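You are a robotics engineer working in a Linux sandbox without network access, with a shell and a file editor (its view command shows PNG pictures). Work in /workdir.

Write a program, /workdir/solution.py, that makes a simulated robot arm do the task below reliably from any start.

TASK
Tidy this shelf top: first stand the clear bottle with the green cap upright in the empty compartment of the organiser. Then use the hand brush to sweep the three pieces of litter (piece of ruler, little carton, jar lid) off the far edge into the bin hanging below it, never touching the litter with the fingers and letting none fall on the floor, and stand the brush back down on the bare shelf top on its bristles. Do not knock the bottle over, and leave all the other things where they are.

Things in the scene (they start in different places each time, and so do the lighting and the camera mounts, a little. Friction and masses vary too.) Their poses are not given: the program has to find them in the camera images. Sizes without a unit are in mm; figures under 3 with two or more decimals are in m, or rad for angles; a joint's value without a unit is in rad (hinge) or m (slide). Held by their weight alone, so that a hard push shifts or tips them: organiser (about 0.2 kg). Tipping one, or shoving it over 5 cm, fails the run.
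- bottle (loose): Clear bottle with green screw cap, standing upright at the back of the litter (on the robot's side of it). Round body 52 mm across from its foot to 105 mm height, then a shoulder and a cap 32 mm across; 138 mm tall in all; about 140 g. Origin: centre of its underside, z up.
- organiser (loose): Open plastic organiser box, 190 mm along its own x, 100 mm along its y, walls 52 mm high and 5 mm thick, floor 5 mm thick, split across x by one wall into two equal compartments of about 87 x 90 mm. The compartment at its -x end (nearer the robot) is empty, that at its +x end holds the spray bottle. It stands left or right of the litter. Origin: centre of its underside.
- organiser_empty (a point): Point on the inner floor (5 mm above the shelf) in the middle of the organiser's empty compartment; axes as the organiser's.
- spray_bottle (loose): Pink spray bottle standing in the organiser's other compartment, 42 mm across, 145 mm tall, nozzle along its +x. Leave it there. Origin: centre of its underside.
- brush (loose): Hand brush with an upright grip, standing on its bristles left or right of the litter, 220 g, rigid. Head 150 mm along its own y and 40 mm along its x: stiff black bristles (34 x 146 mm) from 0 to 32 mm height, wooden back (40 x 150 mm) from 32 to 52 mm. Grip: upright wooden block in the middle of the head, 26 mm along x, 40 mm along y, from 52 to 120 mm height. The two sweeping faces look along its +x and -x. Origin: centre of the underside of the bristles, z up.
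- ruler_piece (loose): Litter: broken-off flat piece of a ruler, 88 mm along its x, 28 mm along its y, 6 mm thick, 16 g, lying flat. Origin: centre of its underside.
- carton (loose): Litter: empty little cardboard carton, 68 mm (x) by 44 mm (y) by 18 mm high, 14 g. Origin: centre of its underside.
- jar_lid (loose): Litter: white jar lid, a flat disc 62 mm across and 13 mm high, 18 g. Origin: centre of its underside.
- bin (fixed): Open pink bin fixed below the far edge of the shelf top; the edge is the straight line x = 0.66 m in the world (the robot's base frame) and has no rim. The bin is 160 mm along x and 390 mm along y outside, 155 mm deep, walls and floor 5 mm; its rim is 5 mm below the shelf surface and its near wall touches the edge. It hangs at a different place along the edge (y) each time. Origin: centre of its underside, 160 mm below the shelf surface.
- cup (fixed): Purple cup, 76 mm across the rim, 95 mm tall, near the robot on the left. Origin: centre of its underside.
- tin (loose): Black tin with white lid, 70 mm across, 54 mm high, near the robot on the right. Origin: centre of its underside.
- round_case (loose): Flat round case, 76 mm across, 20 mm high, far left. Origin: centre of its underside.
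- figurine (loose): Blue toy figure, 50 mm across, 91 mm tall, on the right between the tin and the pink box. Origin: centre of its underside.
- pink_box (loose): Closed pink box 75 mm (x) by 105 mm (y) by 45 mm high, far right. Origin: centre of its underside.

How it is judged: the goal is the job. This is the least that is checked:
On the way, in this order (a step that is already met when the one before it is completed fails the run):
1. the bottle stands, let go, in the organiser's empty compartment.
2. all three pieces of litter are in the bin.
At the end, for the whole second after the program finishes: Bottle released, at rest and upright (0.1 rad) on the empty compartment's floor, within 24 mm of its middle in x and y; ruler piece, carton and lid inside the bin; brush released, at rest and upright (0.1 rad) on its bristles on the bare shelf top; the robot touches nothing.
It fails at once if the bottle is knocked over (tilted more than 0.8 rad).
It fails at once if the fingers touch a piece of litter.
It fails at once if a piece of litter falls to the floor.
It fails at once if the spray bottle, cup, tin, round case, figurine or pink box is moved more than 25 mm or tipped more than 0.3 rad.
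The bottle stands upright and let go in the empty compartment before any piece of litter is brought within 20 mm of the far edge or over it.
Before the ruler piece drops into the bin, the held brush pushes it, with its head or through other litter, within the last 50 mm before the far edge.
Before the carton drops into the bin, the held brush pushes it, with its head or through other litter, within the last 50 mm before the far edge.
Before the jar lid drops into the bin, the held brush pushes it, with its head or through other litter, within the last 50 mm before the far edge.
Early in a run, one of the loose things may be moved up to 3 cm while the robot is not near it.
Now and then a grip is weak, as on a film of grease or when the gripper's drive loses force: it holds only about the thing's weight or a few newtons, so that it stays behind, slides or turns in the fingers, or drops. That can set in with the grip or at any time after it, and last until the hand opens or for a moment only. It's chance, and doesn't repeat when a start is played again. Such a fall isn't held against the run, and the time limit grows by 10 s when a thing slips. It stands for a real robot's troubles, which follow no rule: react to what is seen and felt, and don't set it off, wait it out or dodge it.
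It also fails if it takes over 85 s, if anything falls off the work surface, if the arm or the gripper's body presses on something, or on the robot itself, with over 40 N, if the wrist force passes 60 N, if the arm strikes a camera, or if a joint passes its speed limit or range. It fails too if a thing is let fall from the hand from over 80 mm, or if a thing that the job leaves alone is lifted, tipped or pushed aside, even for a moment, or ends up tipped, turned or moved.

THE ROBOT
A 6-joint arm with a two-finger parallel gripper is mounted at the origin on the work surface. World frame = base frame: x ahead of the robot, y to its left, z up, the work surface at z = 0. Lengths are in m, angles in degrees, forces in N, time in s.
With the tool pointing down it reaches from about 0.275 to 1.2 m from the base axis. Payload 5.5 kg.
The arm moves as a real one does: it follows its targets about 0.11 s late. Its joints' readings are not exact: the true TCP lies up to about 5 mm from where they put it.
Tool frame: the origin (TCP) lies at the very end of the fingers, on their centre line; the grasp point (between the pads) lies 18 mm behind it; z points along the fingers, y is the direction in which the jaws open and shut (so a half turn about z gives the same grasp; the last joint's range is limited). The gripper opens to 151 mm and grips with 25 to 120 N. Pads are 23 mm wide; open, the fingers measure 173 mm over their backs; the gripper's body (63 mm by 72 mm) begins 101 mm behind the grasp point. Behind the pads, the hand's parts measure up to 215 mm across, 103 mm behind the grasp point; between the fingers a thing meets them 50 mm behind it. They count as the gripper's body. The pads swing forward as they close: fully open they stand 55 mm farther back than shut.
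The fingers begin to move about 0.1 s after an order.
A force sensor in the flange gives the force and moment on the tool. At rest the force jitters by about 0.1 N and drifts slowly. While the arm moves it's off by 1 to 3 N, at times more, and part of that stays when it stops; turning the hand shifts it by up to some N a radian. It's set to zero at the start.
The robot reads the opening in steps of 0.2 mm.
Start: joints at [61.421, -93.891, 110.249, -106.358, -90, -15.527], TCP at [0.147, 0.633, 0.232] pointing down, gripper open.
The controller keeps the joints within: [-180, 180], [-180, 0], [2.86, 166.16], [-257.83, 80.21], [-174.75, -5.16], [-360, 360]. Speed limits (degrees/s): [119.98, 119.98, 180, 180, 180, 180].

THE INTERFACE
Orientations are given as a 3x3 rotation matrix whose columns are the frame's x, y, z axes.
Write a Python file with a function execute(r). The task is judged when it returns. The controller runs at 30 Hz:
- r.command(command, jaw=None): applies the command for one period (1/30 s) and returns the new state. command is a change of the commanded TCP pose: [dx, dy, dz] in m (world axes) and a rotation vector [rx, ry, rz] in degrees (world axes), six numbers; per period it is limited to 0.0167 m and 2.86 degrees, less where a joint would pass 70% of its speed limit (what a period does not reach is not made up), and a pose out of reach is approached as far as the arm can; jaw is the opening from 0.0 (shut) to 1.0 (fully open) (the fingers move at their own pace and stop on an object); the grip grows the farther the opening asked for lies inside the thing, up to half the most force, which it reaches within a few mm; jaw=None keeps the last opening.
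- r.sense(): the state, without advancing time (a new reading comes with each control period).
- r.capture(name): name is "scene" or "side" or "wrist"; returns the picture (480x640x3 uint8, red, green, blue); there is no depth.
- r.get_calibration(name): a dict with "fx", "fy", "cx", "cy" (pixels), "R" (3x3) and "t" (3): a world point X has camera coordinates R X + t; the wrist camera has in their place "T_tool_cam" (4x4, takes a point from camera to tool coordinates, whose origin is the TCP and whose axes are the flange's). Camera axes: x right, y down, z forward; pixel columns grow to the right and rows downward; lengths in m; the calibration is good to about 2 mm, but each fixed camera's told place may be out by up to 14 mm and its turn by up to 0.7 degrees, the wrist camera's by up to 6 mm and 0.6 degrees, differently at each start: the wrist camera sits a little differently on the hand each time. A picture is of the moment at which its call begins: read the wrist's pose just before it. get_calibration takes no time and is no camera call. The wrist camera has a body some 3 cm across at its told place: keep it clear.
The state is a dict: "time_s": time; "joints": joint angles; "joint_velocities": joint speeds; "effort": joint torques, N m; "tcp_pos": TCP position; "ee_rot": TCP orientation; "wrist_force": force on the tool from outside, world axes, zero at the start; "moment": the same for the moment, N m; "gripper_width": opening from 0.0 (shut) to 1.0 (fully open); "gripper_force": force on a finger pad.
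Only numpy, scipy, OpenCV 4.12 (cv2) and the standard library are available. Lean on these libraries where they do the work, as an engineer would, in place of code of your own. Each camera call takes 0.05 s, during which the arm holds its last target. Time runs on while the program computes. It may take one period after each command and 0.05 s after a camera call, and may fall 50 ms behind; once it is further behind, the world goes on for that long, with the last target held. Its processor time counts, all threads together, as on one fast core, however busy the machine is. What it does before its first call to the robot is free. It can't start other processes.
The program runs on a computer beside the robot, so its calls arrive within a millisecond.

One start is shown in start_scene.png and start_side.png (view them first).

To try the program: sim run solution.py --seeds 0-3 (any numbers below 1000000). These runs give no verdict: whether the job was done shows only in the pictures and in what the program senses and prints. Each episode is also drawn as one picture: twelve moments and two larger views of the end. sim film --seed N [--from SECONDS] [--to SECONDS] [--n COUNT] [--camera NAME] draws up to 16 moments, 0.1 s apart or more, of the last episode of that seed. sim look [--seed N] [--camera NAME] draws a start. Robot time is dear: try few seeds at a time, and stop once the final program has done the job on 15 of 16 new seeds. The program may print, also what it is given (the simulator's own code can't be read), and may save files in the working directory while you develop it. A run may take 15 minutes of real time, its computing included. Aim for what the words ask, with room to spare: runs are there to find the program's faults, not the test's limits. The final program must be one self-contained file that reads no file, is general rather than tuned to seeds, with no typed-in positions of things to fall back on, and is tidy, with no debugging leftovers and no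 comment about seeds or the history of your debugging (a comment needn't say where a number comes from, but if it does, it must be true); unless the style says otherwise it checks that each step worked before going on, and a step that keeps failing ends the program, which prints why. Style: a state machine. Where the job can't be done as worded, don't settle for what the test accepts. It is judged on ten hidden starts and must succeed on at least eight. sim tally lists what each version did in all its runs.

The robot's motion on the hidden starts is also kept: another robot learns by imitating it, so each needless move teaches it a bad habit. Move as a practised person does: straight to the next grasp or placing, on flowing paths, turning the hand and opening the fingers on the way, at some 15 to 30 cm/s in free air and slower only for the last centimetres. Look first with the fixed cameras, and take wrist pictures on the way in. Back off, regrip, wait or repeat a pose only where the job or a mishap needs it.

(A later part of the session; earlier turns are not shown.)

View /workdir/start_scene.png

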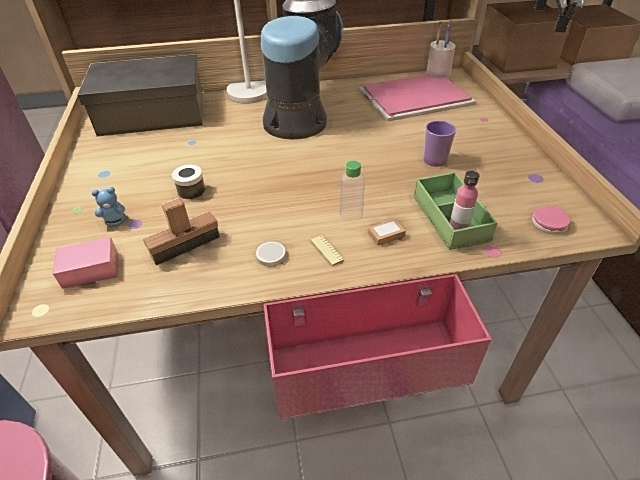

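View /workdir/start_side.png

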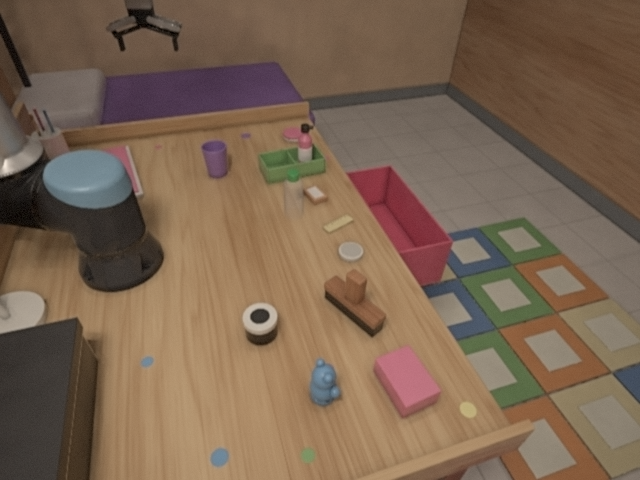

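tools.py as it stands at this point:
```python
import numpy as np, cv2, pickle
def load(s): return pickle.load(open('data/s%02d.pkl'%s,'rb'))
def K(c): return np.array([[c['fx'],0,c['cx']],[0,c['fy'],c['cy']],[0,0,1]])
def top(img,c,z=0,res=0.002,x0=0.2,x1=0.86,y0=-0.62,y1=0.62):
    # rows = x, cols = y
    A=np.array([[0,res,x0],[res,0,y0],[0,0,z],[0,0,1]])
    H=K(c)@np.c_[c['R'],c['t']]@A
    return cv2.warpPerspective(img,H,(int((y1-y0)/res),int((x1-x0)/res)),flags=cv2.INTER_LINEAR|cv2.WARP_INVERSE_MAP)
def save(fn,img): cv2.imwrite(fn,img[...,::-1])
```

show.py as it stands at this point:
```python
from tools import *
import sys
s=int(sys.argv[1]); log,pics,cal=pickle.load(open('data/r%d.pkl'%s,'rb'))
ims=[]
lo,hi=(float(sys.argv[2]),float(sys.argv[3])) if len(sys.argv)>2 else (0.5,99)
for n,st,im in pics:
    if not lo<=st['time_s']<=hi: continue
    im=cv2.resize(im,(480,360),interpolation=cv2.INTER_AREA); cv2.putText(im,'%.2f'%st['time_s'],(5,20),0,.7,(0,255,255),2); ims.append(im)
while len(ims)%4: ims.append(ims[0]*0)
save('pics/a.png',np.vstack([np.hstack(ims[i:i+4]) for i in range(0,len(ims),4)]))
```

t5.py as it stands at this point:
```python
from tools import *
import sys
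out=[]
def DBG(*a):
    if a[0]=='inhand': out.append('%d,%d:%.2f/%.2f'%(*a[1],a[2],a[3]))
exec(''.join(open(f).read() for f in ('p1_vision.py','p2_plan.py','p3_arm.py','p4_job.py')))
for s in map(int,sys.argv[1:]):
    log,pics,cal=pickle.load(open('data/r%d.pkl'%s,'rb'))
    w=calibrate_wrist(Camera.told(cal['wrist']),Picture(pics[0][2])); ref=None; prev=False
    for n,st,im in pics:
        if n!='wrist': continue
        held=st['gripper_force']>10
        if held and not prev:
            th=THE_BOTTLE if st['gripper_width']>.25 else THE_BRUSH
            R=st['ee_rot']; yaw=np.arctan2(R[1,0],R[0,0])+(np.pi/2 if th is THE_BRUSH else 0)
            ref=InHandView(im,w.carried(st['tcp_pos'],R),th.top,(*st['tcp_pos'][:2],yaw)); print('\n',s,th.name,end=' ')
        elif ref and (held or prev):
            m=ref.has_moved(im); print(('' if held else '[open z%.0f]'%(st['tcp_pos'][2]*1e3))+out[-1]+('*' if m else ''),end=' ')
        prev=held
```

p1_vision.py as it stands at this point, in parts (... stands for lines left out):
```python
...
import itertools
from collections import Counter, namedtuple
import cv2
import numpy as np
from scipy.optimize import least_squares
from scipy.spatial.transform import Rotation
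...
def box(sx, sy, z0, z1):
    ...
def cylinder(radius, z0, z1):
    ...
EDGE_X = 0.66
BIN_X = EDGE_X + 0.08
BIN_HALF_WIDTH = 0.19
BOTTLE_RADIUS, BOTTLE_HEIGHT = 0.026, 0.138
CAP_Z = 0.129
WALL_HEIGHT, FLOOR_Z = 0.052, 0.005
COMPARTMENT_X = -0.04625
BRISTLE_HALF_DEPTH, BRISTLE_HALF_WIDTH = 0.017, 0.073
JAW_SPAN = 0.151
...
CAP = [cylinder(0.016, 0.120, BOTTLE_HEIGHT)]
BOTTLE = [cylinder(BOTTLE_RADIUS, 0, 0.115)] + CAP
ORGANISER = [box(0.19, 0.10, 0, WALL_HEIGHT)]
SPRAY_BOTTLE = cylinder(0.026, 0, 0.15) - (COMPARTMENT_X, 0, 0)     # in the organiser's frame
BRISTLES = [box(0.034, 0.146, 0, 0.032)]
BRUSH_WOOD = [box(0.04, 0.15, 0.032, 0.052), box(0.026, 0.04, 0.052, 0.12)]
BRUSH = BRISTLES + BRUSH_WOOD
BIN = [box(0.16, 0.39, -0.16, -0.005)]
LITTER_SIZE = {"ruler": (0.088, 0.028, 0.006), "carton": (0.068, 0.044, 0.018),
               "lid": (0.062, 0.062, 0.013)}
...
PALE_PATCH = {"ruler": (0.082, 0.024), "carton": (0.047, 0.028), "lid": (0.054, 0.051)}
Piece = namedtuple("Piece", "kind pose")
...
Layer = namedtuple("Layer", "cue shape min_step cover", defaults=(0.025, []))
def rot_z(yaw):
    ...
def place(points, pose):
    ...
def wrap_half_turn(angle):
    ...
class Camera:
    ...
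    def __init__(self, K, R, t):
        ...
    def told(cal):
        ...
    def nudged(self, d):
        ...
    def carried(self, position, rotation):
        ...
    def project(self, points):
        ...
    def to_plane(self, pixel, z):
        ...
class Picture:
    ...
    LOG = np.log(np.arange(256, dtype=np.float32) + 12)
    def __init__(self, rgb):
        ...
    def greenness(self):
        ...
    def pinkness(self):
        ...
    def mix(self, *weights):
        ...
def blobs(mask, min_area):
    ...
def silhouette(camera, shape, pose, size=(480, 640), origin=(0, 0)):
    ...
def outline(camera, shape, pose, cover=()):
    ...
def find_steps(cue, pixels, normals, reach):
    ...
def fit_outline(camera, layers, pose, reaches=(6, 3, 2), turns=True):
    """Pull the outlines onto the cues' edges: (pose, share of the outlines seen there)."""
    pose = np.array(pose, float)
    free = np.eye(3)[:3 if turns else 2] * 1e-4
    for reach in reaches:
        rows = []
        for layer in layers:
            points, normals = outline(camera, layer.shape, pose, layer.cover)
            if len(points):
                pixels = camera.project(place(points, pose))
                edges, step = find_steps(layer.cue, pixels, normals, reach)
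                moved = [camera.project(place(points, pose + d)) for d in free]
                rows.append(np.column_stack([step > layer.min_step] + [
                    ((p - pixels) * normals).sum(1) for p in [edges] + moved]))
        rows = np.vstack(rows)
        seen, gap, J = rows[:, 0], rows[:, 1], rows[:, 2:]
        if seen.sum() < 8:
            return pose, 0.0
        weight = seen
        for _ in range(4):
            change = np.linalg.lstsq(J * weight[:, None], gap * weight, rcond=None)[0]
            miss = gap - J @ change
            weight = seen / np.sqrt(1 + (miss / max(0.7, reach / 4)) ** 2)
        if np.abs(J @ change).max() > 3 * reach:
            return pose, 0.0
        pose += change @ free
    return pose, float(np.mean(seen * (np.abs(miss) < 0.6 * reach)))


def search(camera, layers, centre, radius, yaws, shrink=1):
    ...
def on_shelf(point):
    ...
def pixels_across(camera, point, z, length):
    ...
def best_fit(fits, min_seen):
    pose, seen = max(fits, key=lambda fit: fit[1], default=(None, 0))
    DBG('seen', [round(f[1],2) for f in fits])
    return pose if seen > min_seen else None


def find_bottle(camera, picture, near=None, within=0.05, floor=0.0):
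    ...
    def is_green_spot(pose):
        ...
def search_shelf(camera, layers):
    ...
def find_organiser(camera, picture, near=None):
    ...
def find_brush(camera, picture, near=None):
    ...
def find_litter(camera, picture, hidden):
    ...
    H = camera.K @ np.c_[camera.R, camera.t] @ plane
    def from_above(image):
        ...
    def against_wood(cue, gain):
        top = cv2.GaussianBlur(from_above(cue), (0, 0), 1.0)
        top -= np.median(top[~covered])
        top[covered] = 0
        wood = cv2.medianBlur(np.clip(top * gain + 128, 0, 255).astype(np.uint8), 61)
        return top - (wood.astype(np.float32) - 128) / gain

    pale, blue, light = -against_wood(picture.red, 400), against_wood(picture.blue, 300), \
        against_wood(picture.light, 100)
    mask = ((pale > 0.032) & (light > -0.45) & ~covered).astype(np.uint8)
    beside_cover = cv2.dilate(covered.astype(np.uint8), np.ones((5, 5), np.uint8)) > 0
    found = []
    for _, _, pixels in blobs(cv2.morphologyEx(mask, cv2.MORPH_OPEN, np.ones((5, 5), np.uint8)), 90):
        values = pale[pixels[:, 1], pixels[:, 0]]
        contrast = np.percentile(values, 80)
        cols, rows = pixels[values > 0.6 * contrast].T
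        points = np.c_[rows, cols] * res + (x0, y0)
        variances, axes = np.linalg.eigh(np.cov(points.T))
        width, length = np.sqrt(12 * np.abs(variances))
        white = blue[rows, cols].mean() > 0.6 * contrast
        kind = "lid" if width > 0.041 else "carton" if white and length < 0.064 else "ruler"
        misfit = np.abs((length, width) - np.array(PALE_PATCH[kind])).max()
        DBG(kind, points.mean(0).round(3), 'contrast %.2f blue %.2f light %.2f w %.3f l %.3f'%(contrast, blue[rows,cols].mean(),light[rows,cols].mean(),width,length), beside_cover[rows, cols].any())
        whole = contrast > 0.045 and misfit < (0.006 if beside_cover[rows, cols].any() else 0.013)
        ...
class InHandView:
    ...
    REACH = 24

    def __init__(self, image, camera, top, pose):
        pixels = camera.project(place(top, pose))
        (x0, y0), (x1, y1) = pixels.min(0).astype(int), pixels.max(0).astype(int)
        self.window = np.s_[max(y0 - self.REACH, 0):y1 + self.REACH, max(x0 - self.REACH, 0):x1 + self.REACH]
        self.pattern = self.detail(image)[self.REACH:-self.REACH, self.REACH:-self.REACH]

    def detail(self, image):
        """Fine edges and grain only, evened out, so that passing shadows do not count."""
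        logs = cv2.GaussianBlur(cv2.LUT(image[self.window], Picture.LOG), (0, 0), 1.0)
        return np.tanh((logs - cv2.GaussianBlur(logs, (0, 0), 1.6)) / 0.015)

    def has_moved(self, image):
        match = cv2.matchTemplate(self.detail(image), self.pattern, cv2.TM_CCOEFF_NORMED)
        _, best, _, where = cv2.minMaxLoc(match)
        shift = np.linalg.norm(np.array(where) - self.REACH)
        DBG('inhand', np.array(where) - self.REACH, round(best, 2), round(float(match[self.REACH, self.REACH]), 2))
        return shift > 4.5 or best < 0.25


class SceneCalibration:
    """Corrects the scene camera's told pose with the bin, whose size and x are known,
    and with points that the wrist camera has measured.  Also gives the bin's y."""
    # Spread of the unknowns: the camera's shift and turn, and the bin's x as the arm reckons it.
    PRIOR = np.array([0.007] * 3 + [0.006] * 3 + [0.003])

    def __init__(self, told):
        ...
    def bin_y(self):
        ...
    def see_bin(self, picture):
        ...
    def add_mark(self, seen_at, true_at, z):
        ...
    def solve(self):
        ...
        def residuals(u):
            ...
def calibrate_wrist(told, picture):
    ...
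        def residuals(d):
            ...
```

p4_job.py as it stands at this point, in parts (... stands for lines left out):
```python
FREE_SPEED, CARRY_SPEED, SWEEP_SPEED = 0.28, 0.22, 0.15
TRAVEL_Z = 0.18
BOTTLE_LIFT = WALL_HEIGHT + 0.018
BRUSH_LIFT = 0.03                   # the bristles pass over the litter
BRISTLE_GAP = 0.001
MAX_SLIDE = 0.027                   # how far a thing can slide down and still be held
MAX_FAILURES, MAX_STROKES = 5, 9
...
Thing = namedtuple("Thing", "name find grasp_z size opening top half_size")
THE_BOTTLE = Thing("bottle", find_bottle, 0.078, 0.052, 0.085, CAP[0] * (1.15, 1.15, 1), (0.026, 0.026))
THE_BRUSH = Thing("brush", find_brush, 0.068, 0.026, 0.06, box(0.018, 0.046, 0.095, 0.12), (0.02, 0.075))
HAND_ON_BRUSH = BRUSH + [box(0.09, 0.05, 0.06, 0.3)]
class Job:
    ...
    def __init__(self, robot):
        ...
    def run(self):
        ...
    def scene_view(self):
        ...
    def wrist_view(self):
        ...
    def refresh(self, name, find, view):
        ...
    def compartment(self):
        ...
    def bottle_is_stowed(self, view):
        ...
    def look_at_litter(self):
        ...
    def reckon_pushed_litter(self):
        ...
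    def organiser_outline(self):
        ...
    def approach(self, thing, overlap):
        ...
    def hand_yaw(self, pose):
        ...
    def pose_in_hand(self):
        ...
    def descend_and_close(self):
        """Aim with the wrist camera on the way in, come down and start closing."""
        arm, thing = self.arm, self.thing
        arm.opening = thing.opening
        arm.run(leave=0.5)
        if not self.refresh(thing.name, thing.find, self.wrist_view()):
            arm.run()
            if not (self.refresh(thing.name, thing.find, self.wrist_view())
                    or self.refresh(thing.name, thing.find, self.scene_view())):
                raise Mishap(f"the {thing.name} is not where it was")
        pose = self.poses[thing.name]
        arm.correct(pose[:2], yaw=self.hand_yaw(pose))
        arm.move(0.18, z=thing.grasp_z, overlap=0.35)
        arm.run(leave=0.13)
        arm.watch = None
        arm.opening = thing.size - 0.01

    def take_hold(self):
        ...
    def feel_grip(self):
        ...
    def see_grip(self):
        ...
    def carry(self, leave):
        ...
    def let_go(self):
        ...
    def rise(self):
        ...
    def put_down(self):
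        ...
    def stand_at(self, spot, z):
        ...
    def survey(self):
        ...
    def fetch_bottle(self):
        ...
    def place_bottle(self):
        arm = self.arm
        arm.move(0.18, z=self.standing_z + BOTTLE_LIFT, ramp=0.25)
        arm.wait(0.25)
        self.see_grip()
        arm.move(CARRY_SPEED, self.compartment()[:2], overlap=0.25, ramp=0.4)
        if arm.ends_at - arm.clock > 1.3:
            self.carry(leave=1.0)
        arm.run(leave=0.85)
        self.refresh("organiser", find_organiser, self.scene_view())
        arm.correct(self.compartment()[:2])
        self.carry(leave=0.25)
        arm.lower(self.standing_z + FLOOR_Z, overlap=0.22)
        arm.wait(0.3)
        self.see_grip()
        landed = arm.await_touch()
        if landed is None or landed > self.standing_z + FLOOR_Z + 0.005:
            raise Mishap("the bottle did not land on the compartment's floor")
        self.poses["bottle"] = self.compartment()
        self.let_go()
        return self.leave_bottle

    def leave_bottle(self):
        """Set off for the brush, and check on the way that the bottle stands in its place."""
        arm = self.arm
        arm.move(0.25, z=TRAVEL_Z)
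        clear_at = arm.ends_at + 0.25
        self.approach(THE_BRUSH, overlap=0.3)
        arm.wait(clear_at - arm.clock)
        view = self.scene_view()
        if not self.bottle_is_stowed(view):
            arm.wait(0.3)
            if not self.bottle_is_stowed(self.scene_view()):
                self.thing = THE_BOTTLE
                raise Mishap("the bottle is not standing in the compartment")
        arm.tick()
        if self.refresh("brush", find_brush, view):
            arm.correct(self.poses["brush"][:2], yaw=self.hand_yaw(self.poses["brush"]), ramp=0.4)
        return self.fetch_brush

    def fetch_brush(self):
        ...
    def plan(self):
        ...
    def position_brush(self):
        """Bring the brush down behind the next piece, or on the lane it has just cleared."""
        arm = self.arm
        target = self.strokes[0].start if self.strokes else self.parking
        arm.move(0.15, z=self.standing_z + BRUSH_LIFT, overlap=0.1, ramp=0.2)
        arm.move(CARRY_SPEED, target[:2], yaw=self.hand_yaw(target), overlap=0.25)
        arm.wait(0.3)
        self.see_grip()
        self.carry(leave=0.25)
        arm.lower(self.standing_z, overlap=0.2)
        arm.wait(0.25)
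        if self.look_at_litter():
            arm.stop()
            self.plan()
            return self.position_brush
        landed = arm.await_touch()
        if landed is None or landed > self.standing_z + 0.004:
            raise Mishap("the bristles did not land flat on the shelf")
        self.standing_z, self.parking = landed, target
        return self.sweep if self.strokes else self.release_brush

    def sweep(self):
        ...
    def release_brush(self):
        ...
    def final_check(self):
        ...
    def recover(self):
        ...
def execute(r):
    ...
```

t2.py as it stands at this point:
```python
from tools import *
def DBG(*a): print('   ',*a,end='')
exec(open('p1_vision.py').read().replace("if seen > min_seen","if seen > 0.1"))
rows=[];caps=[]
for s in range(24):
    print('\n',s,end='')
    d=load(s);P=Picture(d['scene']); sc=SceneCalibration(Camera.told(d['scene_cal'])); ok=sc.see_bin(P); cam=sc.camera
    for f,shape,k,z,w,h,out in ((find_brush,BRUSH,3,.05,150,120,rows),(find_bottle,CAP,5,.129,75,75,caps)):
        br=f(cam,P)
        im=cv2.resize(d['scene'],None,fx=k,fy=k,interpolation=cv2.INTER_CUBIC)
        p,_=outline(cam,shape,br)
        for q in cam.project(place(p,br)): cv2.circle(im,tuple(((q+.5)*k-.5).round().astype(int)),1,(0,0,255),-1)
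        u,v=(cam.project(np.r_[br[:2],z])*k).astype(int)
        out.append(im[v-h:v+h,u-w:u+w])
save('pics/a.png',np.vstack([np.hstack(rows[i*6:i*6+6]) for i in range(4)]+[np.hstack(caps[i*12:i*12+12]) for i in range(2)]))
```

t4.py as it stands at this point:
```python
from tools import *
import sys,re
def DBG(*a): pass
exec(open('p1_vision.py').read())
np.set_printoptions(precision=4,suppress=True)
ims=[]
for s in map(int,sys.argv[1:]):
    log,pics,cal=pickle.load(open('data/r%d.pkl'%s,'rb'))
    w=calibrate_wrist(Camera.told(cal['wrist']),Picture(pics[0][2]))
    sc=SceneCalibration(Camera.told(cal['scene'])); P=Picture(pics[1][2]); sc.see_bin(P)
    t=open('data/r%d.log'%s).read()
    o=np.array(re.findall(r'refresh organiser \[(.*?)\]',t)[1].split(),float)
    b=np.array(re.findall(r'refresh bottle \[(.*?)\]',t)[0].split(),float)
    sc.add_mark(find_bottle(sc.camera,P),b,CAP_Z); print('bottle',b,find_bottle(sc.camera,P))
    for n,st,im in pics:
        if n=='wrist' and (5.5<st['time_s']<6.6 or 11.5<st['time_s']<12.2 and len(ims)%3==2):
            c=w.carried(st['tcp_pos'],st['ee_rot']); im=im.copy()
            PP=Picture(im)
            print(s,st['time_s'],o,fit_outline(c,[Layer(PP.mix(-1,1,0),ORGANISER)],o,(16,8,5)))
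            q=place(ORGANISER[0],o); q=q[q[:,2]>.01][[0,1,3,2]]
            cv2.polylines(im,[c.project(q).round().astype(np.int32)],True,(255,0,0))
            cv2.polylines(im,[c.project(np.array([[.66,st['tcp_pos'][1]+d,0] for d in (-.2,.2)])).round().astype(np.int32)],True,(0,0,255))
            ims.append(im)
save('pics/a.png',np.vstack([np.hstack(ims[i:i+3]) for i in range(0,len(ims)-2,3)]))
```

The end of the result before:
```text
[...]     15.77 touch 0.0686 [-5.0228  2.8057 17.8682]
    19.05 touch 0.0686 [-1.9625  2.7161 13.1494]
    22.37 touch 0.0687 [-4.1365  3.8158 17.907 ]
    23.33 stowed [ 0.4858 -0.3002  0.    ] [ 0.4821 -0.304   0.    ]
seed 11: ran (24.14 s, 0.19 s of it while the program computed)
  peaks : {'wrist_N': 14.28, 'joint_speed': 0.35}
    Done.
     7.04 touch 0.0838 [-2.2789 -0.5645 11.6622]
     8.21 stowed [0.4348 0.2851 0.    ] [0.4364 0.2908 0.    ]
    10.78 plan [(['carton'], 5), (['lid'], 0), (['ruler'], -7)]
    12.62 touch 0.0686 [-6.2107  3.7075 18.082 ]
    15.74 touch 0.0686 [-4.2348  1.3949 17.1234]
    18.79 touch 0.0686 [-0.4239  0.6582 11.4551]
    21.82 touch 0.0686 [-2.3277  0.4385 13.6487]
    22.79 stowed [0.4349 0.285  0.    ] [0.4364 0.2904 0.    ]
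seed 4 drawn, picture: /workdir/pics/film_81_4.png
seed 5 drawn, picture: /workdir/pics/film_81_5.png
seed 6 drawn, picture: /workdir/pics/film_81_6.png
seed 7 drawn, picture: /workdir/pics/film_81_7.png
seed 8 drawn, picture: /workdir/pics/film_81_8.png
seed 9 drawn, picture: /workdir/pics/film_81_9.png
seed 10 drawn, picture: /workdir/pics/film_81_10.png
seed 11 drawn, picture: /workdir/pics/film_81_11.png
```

```bash
cd /workdir; cat > ends.py <<'E'
import sys,cv2,numpy as np,glob,re
ims=[]
for f in re.findall(r'picture: (\S+)',open('last.log').read()):
    im=cv2.imread(f); a=cv2.resize(im[450:675,900:1200][50:215,20:290],None,fx=2.2,fy=2.2,interpolation=cv2.INTER_CUBIC); b=im[675:,600:][70:70+a.shape[0],160:480]
    o=np.hstack([a,b]); cv2.putText(o,f.split('_')[-1][:-4],(5,25),0,.9,(0,255,255),2); ims.append(o)
if len(ims)%2: ims.append(ims[0]*0)
cv2.imwrite('pics/ends.png',np.vstack([np.hstack(ims[i:i+2]) for i in range(0,len(ims),2)]))
E
python3 ends.py; grep -h -B1 -E "refresh brush" data/r{4,5,6,7,8,9,10,11}.log | grep -v '^--' | paste - - | awk '{$1=$1};1'; grep -h inhand data/r{4,5,6,7,8,9,10,11}.log | awk '{print $(NF-1), $0}' | sort -n | head -8
python3 - <<'E'
from tools import *
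log,pics,cal=pickle.load(open('data/r5.pkl','rb'))
t=np.array([l[2]['time_s'] for l in log]); p=np.array([l[2]['tcp_pos'] for l in log]); w=np.array([l[2]['gripper_width'] for l in log])
v=np.linalg.norm(np.diff(p,axis=0),axis=1)/np.diff(t)
im=np.full((900,1800,3),255,np.uint8)
for y in (0,.1,.2,.3): cv2.line(im,(0,int(400-y*1100)),(1800,int(400-y*1100)),(200,200,200))
for k in range(25): cv2.line(im,(k*72,0),(k*72,420),(225,225,225))
cv2.polylines(im,[np.c_[t[1:]*72,400-v*1100].astype(np.int32)],False,(0,0,255),2)
cv2.polylines(im,[np.c_[t*72,400-p[:,2]*1100].astype(np.int32)],False,(255,0,0),1)
cv2.polylines(im,[np.c_[400+p[:,1]*800,350+p[:,0]*800].astype(np.int32)],False,(0,0,0),1)
cv2.polylines(im,[np.c_[1300+p[:,1]*800,880-p[:,2]*1600].astype(np.int32)],False,(0,0,0),1)
save('pics/a.png',im)
E
```

View /workdir/pics/ends.png

View /workdir/pics/a.png

```text
7.33 seen [0.65] 7.33 refresh brush [ 0.4792 -0.2871 0.363 ]
8.69 seen [0.51] 8.69 refresh brush [ 0.4826 -0.2875 0.3821]
21.89 seen [0.57] 21.89 refresh brush [0.4626 0.1149 0.0083]
8.18 seen [0.75] 8.18 refresh brush [ 0.47 -0.3134 0.112 ]
9.64 seen [0.62] 9.64 refresh brush [ 0.4736 -0.3158 0.0887]
23.34 seen [0.64] 23.34 refresh brush [0.486 0.1108 0.0261]
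8.07 seen [0.84] 8.07 refresh brush [ 0.4986 0.3037 -0.5331]
9.57 seen [0.65] 9.57 refresh brush [ 0.5031 0.3058 -0.6064]
22.97 seen [0.92] 22.97 refresh brush [ 0.4699 -0.1473 0.1396]
7.64 seen [0.92] 7.64 refresh brush [ 0.5506 -0.2807 -0.3263]
9.07 seen [0.71] 9.07 refresh brush [ 0.551 -0.2826 -0.2766]
22.44 seen [0.93] 22.44 refresh brush [0.4829 0.1132 0.0049]
8.01 seen [0.45] 8.01 refresh brush None
9.54 seen [0.76] 9.54 refresh brush [ 0.495 -0.3126 -0.3741]
23.14 seen [0.79] 23.14 refresh brush [ 0.4695 0.115 -0.0091]
8.24 seen [0.79] 8.24 refresh brush [ 0.5194 0.2963 -0.0716]
9.81 seen [0.58] 9.81 refresh brush [ 0.5245 0.2996 -0.1593]
23.18 seen [0.84] 23.18 refresh brush [ 0.4584 -0.1179 0.0268]
8.22 seen [0.43] 8.22 refresh brush None
9.72 seen [0.7] 9.72 refresh brush [0.4775 0.3024 0.2478]
23.33 seen [0.71] 23.33 refresh brush [ 0.447 -0.1139 0.0248]
8.29 seen [0.82] 8.29 refresh brush [ 0.4789 -0.2871 -0.2617]
9.72 seen [0.77] 9.72 refresh brush [ 0.4779 -0.2913 -0.2284]
22.79 seen [0.91] 22.79 refresh brush [ 0.4787 0.1206 -0.1468]
0.3     14.03 inhand [0 0] 0.3 0.3
0.33     19.67 inhand [-1 -1] 0.33 0.23
0.34     21.27 inhand [-1 -1] 0.34 0.21
0.35     16.42 inhand [-1 -1] 0.35 0.3
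0.35     17.30 inhand [-1 -1] 0.35 0.31
0.35     18.13 inhand [-1 -1] 0.35 0.25
0.35     19.38 inhand [1 0] 0.35 0.34
0.36     17.72 inhand [-1 -1] 0.36 0.27
```

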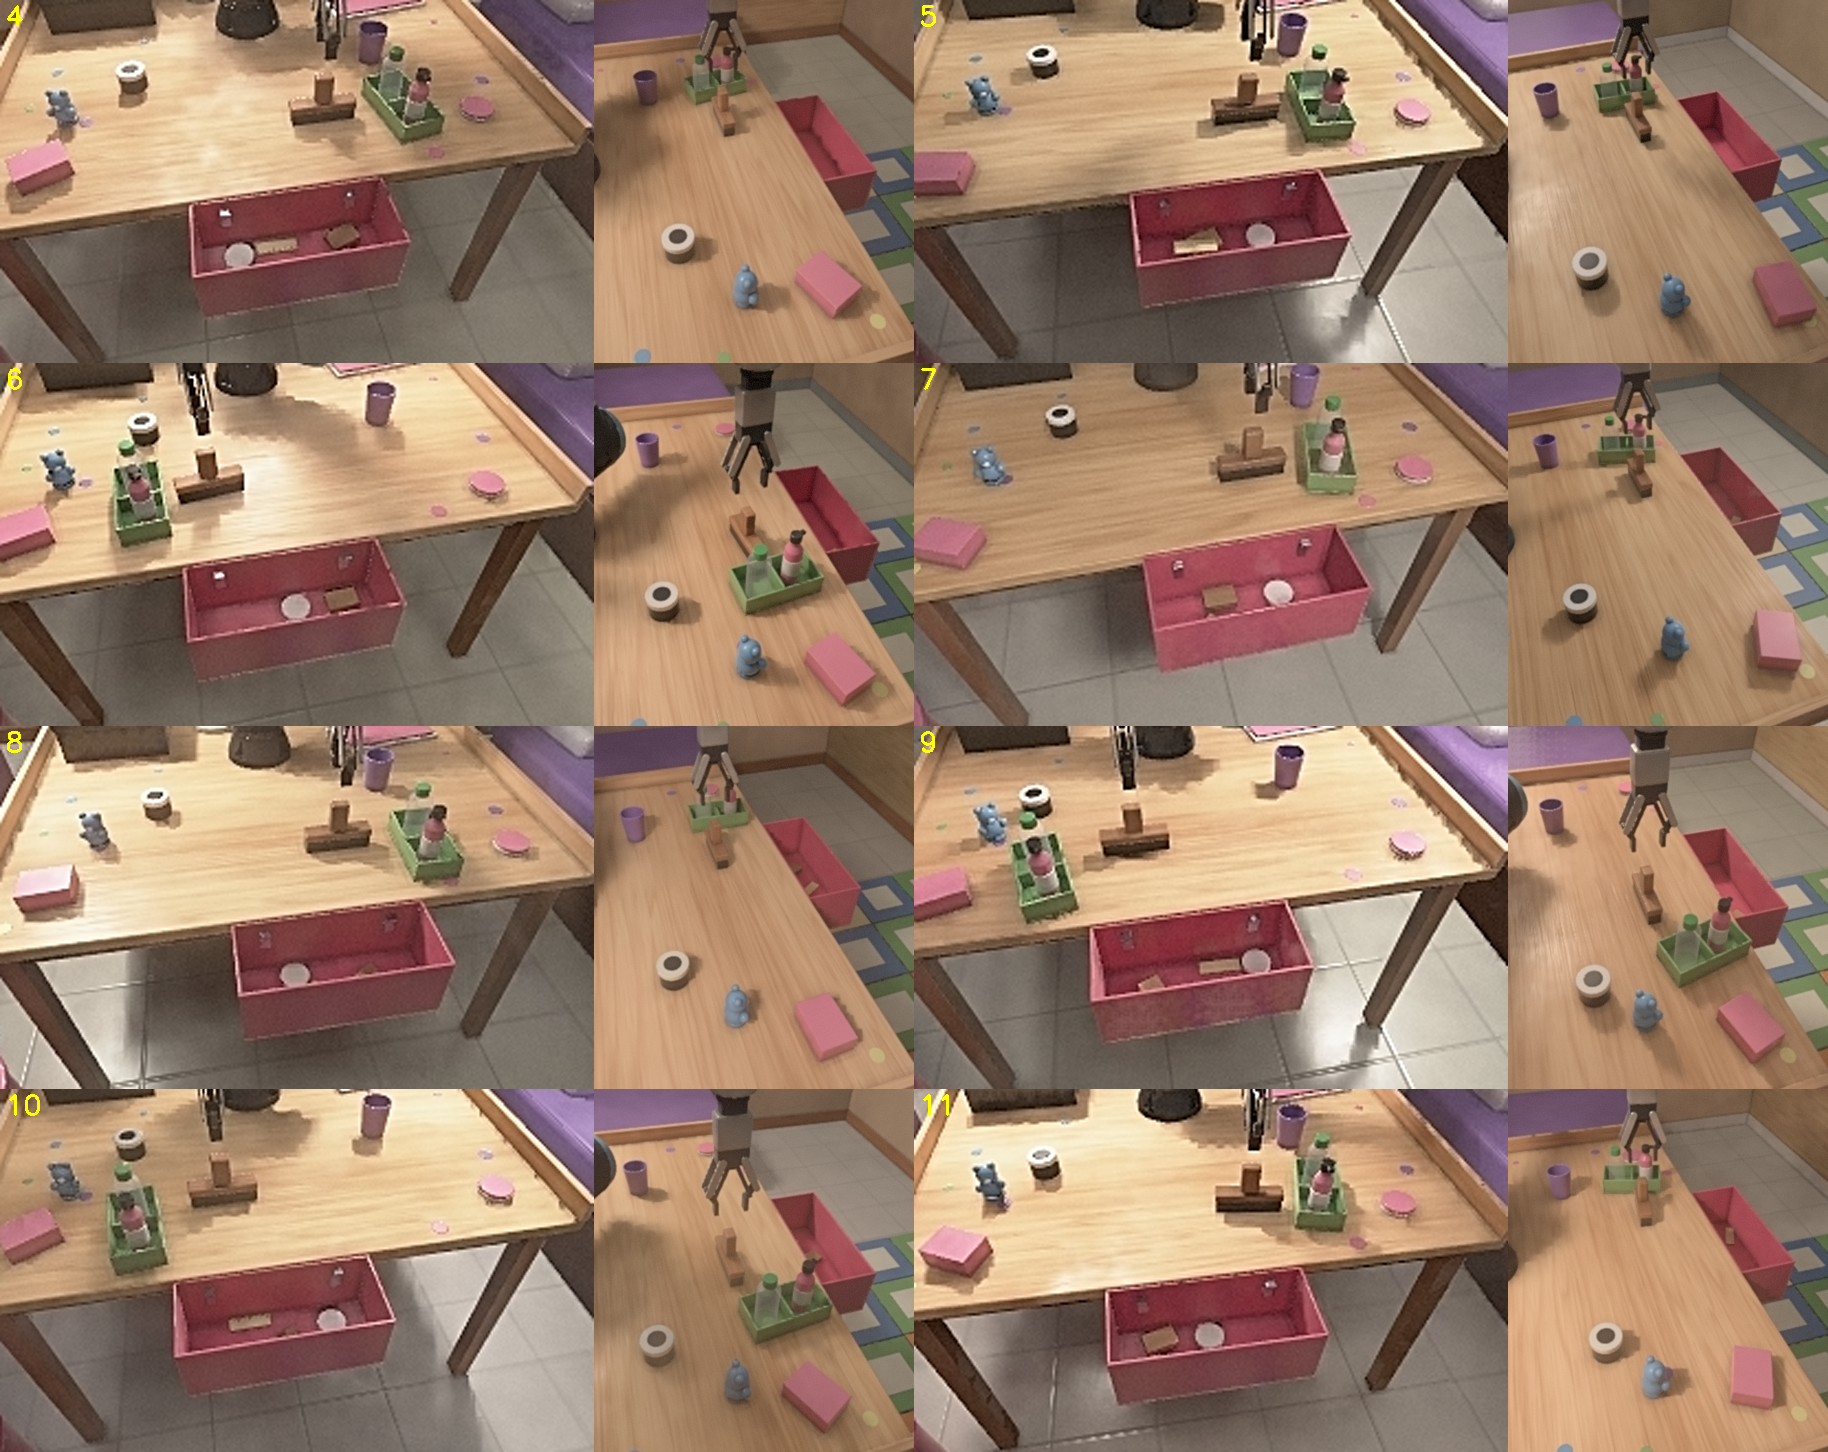

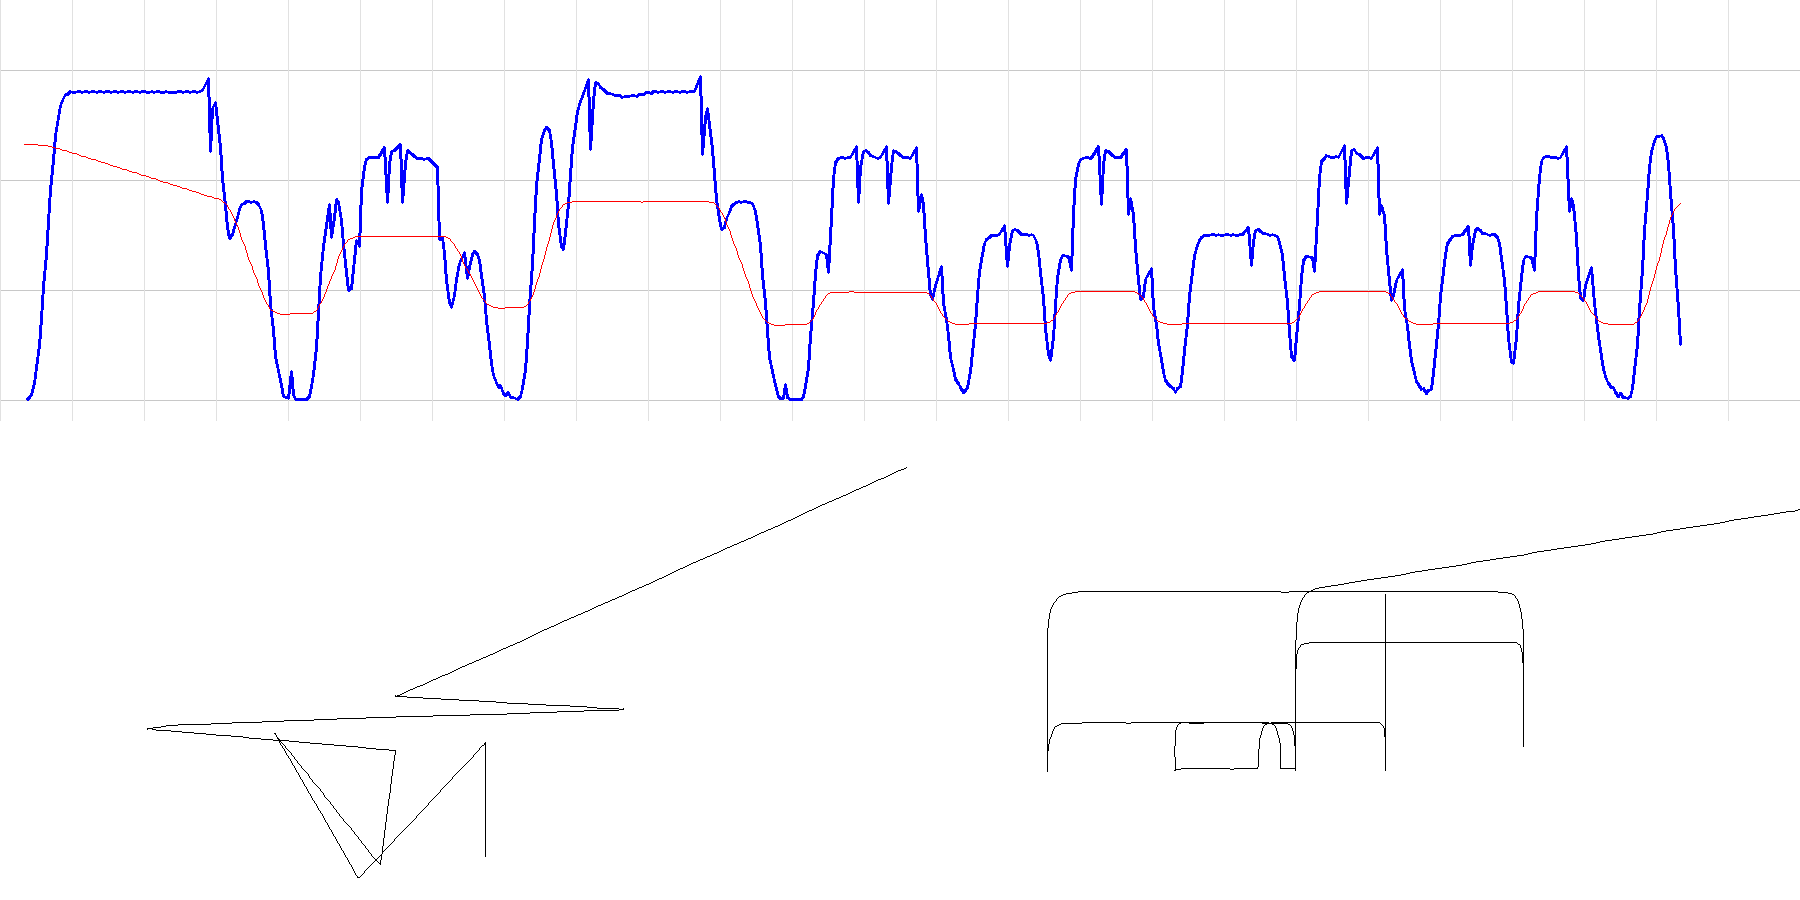

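```bash
cd /workdir; python3 - <<'E'
def sub(s,a,b):
    assert a in s, a
    return s.replace(a,b)
s=open('p1_vision.py').read()
s=sub(s,"        whole = contrast > 0.045 and misfit < (0.006 if beside_cover[rows, cols].any() else 0.013)","        doubtful = contrast < 0.07 or beside_cover[rows, cols].any()\n        whole = contrast > 0.048 and misfit < (0.007 if doubtful else 0.013)")
s=sub(s,'''            if len(points):
                pixels = camera.project(place(points, pose))
''','''            pixels = camera.project(place(points, pose))
            in_view = np.all((pixels > 0) & (pixels < layer.cue.shape[::-1]), axis=1)
            points, normals, pixels = points[in_view], normals[in_view], pixels[in_view]
            if len(points):
''')
s=sub(s,"        rows = []\n","        rows = [np.zeros((0, 2 + len(free)))]\n")
s=sub(s,"if seen.sum() < 8:","if seen.sum() < 12:")
a=s.index("        self.pattern = self.detail(image)"); b=s.index("    def detail")
s=s[:a]+'''        self.first = self.latest = self.detail(image)[self.REACH:-self.REACH, self.REACH:-self.REACH]

'''+s[b:]
a=s.index("        match = cv2.matchTemplate(self.detail"); b=s.index("class SceneCalibration")
s=s[:a]+'''        detail = self.detail(image)
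        match = np.maximum(*(cv2.matchTemplate(detail, pattern, cv2.TM_CCOEFF_NORMED)
                             for pattern in (self.first, self.latest)))
        _, best, _, (x, y) = cv2.minMaxLoc(match)
        self.latest = detail[y:y + self.first.shape[0], x:x + self.first.shape[1]]
        DBG('inhand', np.array((x, y)) - self.REACH, round(best, 2), round(float(match[self.REACH, self.REACH]), 2))
        return np.hypot(x - self.REACH, y - self.REACH) > 4.5 or best < 0.18


'''+s[b:]
open('p1_vision.py','w').write(s)
s=open('p4_job.py').read()
s=sub(s,"arm.run(leave=0.5)","arm.run(leave=0.45)")
s=sub(s,"arm.move(0.18, z=self.standing_z + BOTTLE_LIFT, ramp=0.25)","arm.move(0.17, z=self.standing_z + BOTTLE_LIFT, ramp=0.35)")
s=sub(s,"self.compartment()[:2], overlap=0.25, ramp=0.4)","self.compartment()[:2], overlap=0.42, ramp=0.4)")
s=sub(s,"        self.carry(leave=0.25)\n        arm.lower(self.standing_z + FLOOR_Z, overlap=0.22)","        self.carry(leave=0.33)\n        arm.lower(self.standing_z + FLOOR_Z, overlap=0.3)")
s=sub(s,"clear_at = arm.ends_at + 0.25\n        self.approach(THE_BRUSH, overlap=0.3)","clear_at = arm.ends_at + 0.15\n        self.approach(THE_BRUSH, overlap=0.42)")
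open('p4_job.py','w').write(s)
E
python3 t5.py 4 5 6 7 8 9 10 11 1 | sed 's/\/[-0-9.]*//g'
cat > t9.py <<'E'
from tools import *
import re,sys
L_=[]
def DBG(*a): L_.append(a)
exec(open('p1_vision.py').read().replace("if seen > min_seen","if seen > 0.1"))
ims=[]
for s in range(4,12):
    log,pics,cal=pickle.load(open('data/r%d.pkl'%s,'rb')); t=open('data/r%d.log'%s).read()
    w=calibrate_wrist(Camera.told(cal['wrist']),Picture(pics[0][2]))
    sc=SceneCalibration(Camera.told(cal['scene'])); P=Picture(pics[1][2]); sc.see_bin(P); br=find_brush(sc.camera,P); o=[L_[-1][1]]
    T=[float(x) for x in re.findall(r'([\d.]+) refresh brush',t)][:2]
    row=[]
    for kind,tt in zip(('scene','wrist'),T):
        n,st,im=[p for p in pics if p[0]==kind and p[1]['time_s']<=tt+.01][-1]
        c=sc.camera if kind=='scene' else w.carried(st['tcp_pos'],st['ee_rot'])
        p=find_brush(c,Picture(im),br); k=3 if kind=='scene' else 1
        im=cv2.resize(im,None,fx=k,fy=k,interpolation=cv2.INTER_CUBIC)
        for q in c.project(place(outline(c,BRUSH,p)[0],p)): cv2.circle(im,tuple(((q+.5)*k-.5).round().astype(int)),1,(0,0,255),-1)
        u,v=(c.project(np.r_[p[:2],.05])*k).astype(int); v=max(v,130)
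        im=im[v-130:v+130,u-150:u+150].copy(); cv2.putText(im,'%d %s'%(s,L_[-1][1]),(3,250),0,.6,(0,255,255),2); ims.append(im)
save('pics/a.png',np.vstack([np.hstack(ims[i*4:i*4+4]) for i in range(4)]))
E
python3 t9.py
```

View /workdir/pics/a.png

```text

 4 bottle 0,0:0.70 0,0:0.65 0,0:0.71 [open z180]-24,-6:0.08* 
 4 brush 0,0:0.90 0,0:0.54 0,0:0.71 0,0:0.91 0,0:0.92 0,0:0.89 0,0:0.92 0,0:0.92 0,0:0.90 0,0:0.88 0,0:0.92 0,0:0.94 0,0:0.93 
 5 bottle 0,0:0.80 0,0:0.76 0,0:0.76 0,0:0.66 0,0:0.69 [open z180]-8,-3:0.10* 
 5 brush 0,0:0.92 0,0:0.92 0,0:0.90 0,0:0.89 0,0:0.89 0,0:0.89 0,0:0.88 0,0:0.87 0,0:0.91 0,0:0.92 0,0:0.92 0,0:0.89 0,0:0.89 0,0:0.92 0,0:0.91 
 6 bottle 0,1:0.60 0,0:0.61 0,0:0.50 0,0:0.60 [open z180]14,-14:0.05* 
 6 brush 0,0:0.86 0,0:0.68 0,0:0.70 0,0:0.87 0,0:0.78 0,0:0.83 0,0:0.87 0,0:0.87 0,0:0.84 0,0:0.81 0,0:0.88 0,0:0.91 0,0:0.91 
 7 bottle 0,0:0.67 0,0:0.76 0,0:0.67 0,0:0.69 [open z180]14,-17:0.06* 
 7 brush 0,0:0.88 0,0:0.57 0,0:0.59 0,0:0.76 0,0:0.75 0,0:0.69 0,0:0.70 0,0:0.82 0,0:0.80 0,0:0.79 0,0:0.79 0,0:0.83 0,0:0.84 
 8 bottle 0,0:0.70 0,0:0.71 0,0:0.70 0,0:0.70 0,0:0.74 [open z180]-9,18:0.07* 
 8 brush 0,0:0.93 0,0:0.72 0,0:0.70 0,0:0.92 0,0:0.73 0,0:0.79 0,0:0.84 0,0:0.89 0,0:0.88 0,0:0.87 0,0:0.90 0,0:0.88 0,0:0.87 
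 9 bottle 0,0:0.82 0,0:0.84 0,0:0.80 0,0:0.78 0,0:0.77 0,0:0.82 [open z180]9,22:0.09* 
 9 brush 0,0:0.89 0,0:0.79 0,0:0.87 0,0:0.82 0,0:0.89 0,0:0.88 0,0:0.92 0,0:0.85 0,0:0.91 0,0:0.92 0,0:0.93 0,0:0.91 0,0:0.91 
 10 bottle 0,0:0.76 0,0:0.74 0,0:0.65 0,0:0.71 0,0:0.78 [open z180]-4,24:0.06* 
 10 brush 0,0:0.91 0,0:0.75 0,0:0.79 0,0:0.91 0,0:0.78 0,0:0.81 0,0:0.88 0,0:0.91 0,0:0.92 0,0:0.89 0,0:0.92 0,0:0.89 0,0:0.91 0,0:0.90 
 11 bottle 0,0:0.74 0,0:0.74 0,0:0.70 0,0:0.55 0,0:0.63 [open z180]4,17:0.10* 
 11 brush 0,0:0.91 0,0:0.68 0,0:0.69 0,0:0.87 0,0:0.74 0,0:0.75 0,0:0.81 0,0:0.86 0,0:0.80 0,0:0.76 0,0:0.84 0,0:0.86 0,0:0.85 
 1 bottle 0,0:0.74 0,0:0.71 0,0:0.68 0,0:0.60 [open z180]-23,-9:0.07* 
 1 brush 0,0:0.93 [open z70]-2,-1:0.85 
 1 brush 0,0:0.92 0,0:0.92 [open z60]-1,11:0.61* 
 1 brush 0,0:0.92 0,0:0.93 0,0:0.91 0,0:0.92 0,0:0.92 0,0:0.92 0,0:0.93 0,0:0.92 0,0:0.88 0,0:0.81 0,0:0.92 0,0:0.92 0,0:0.90
```

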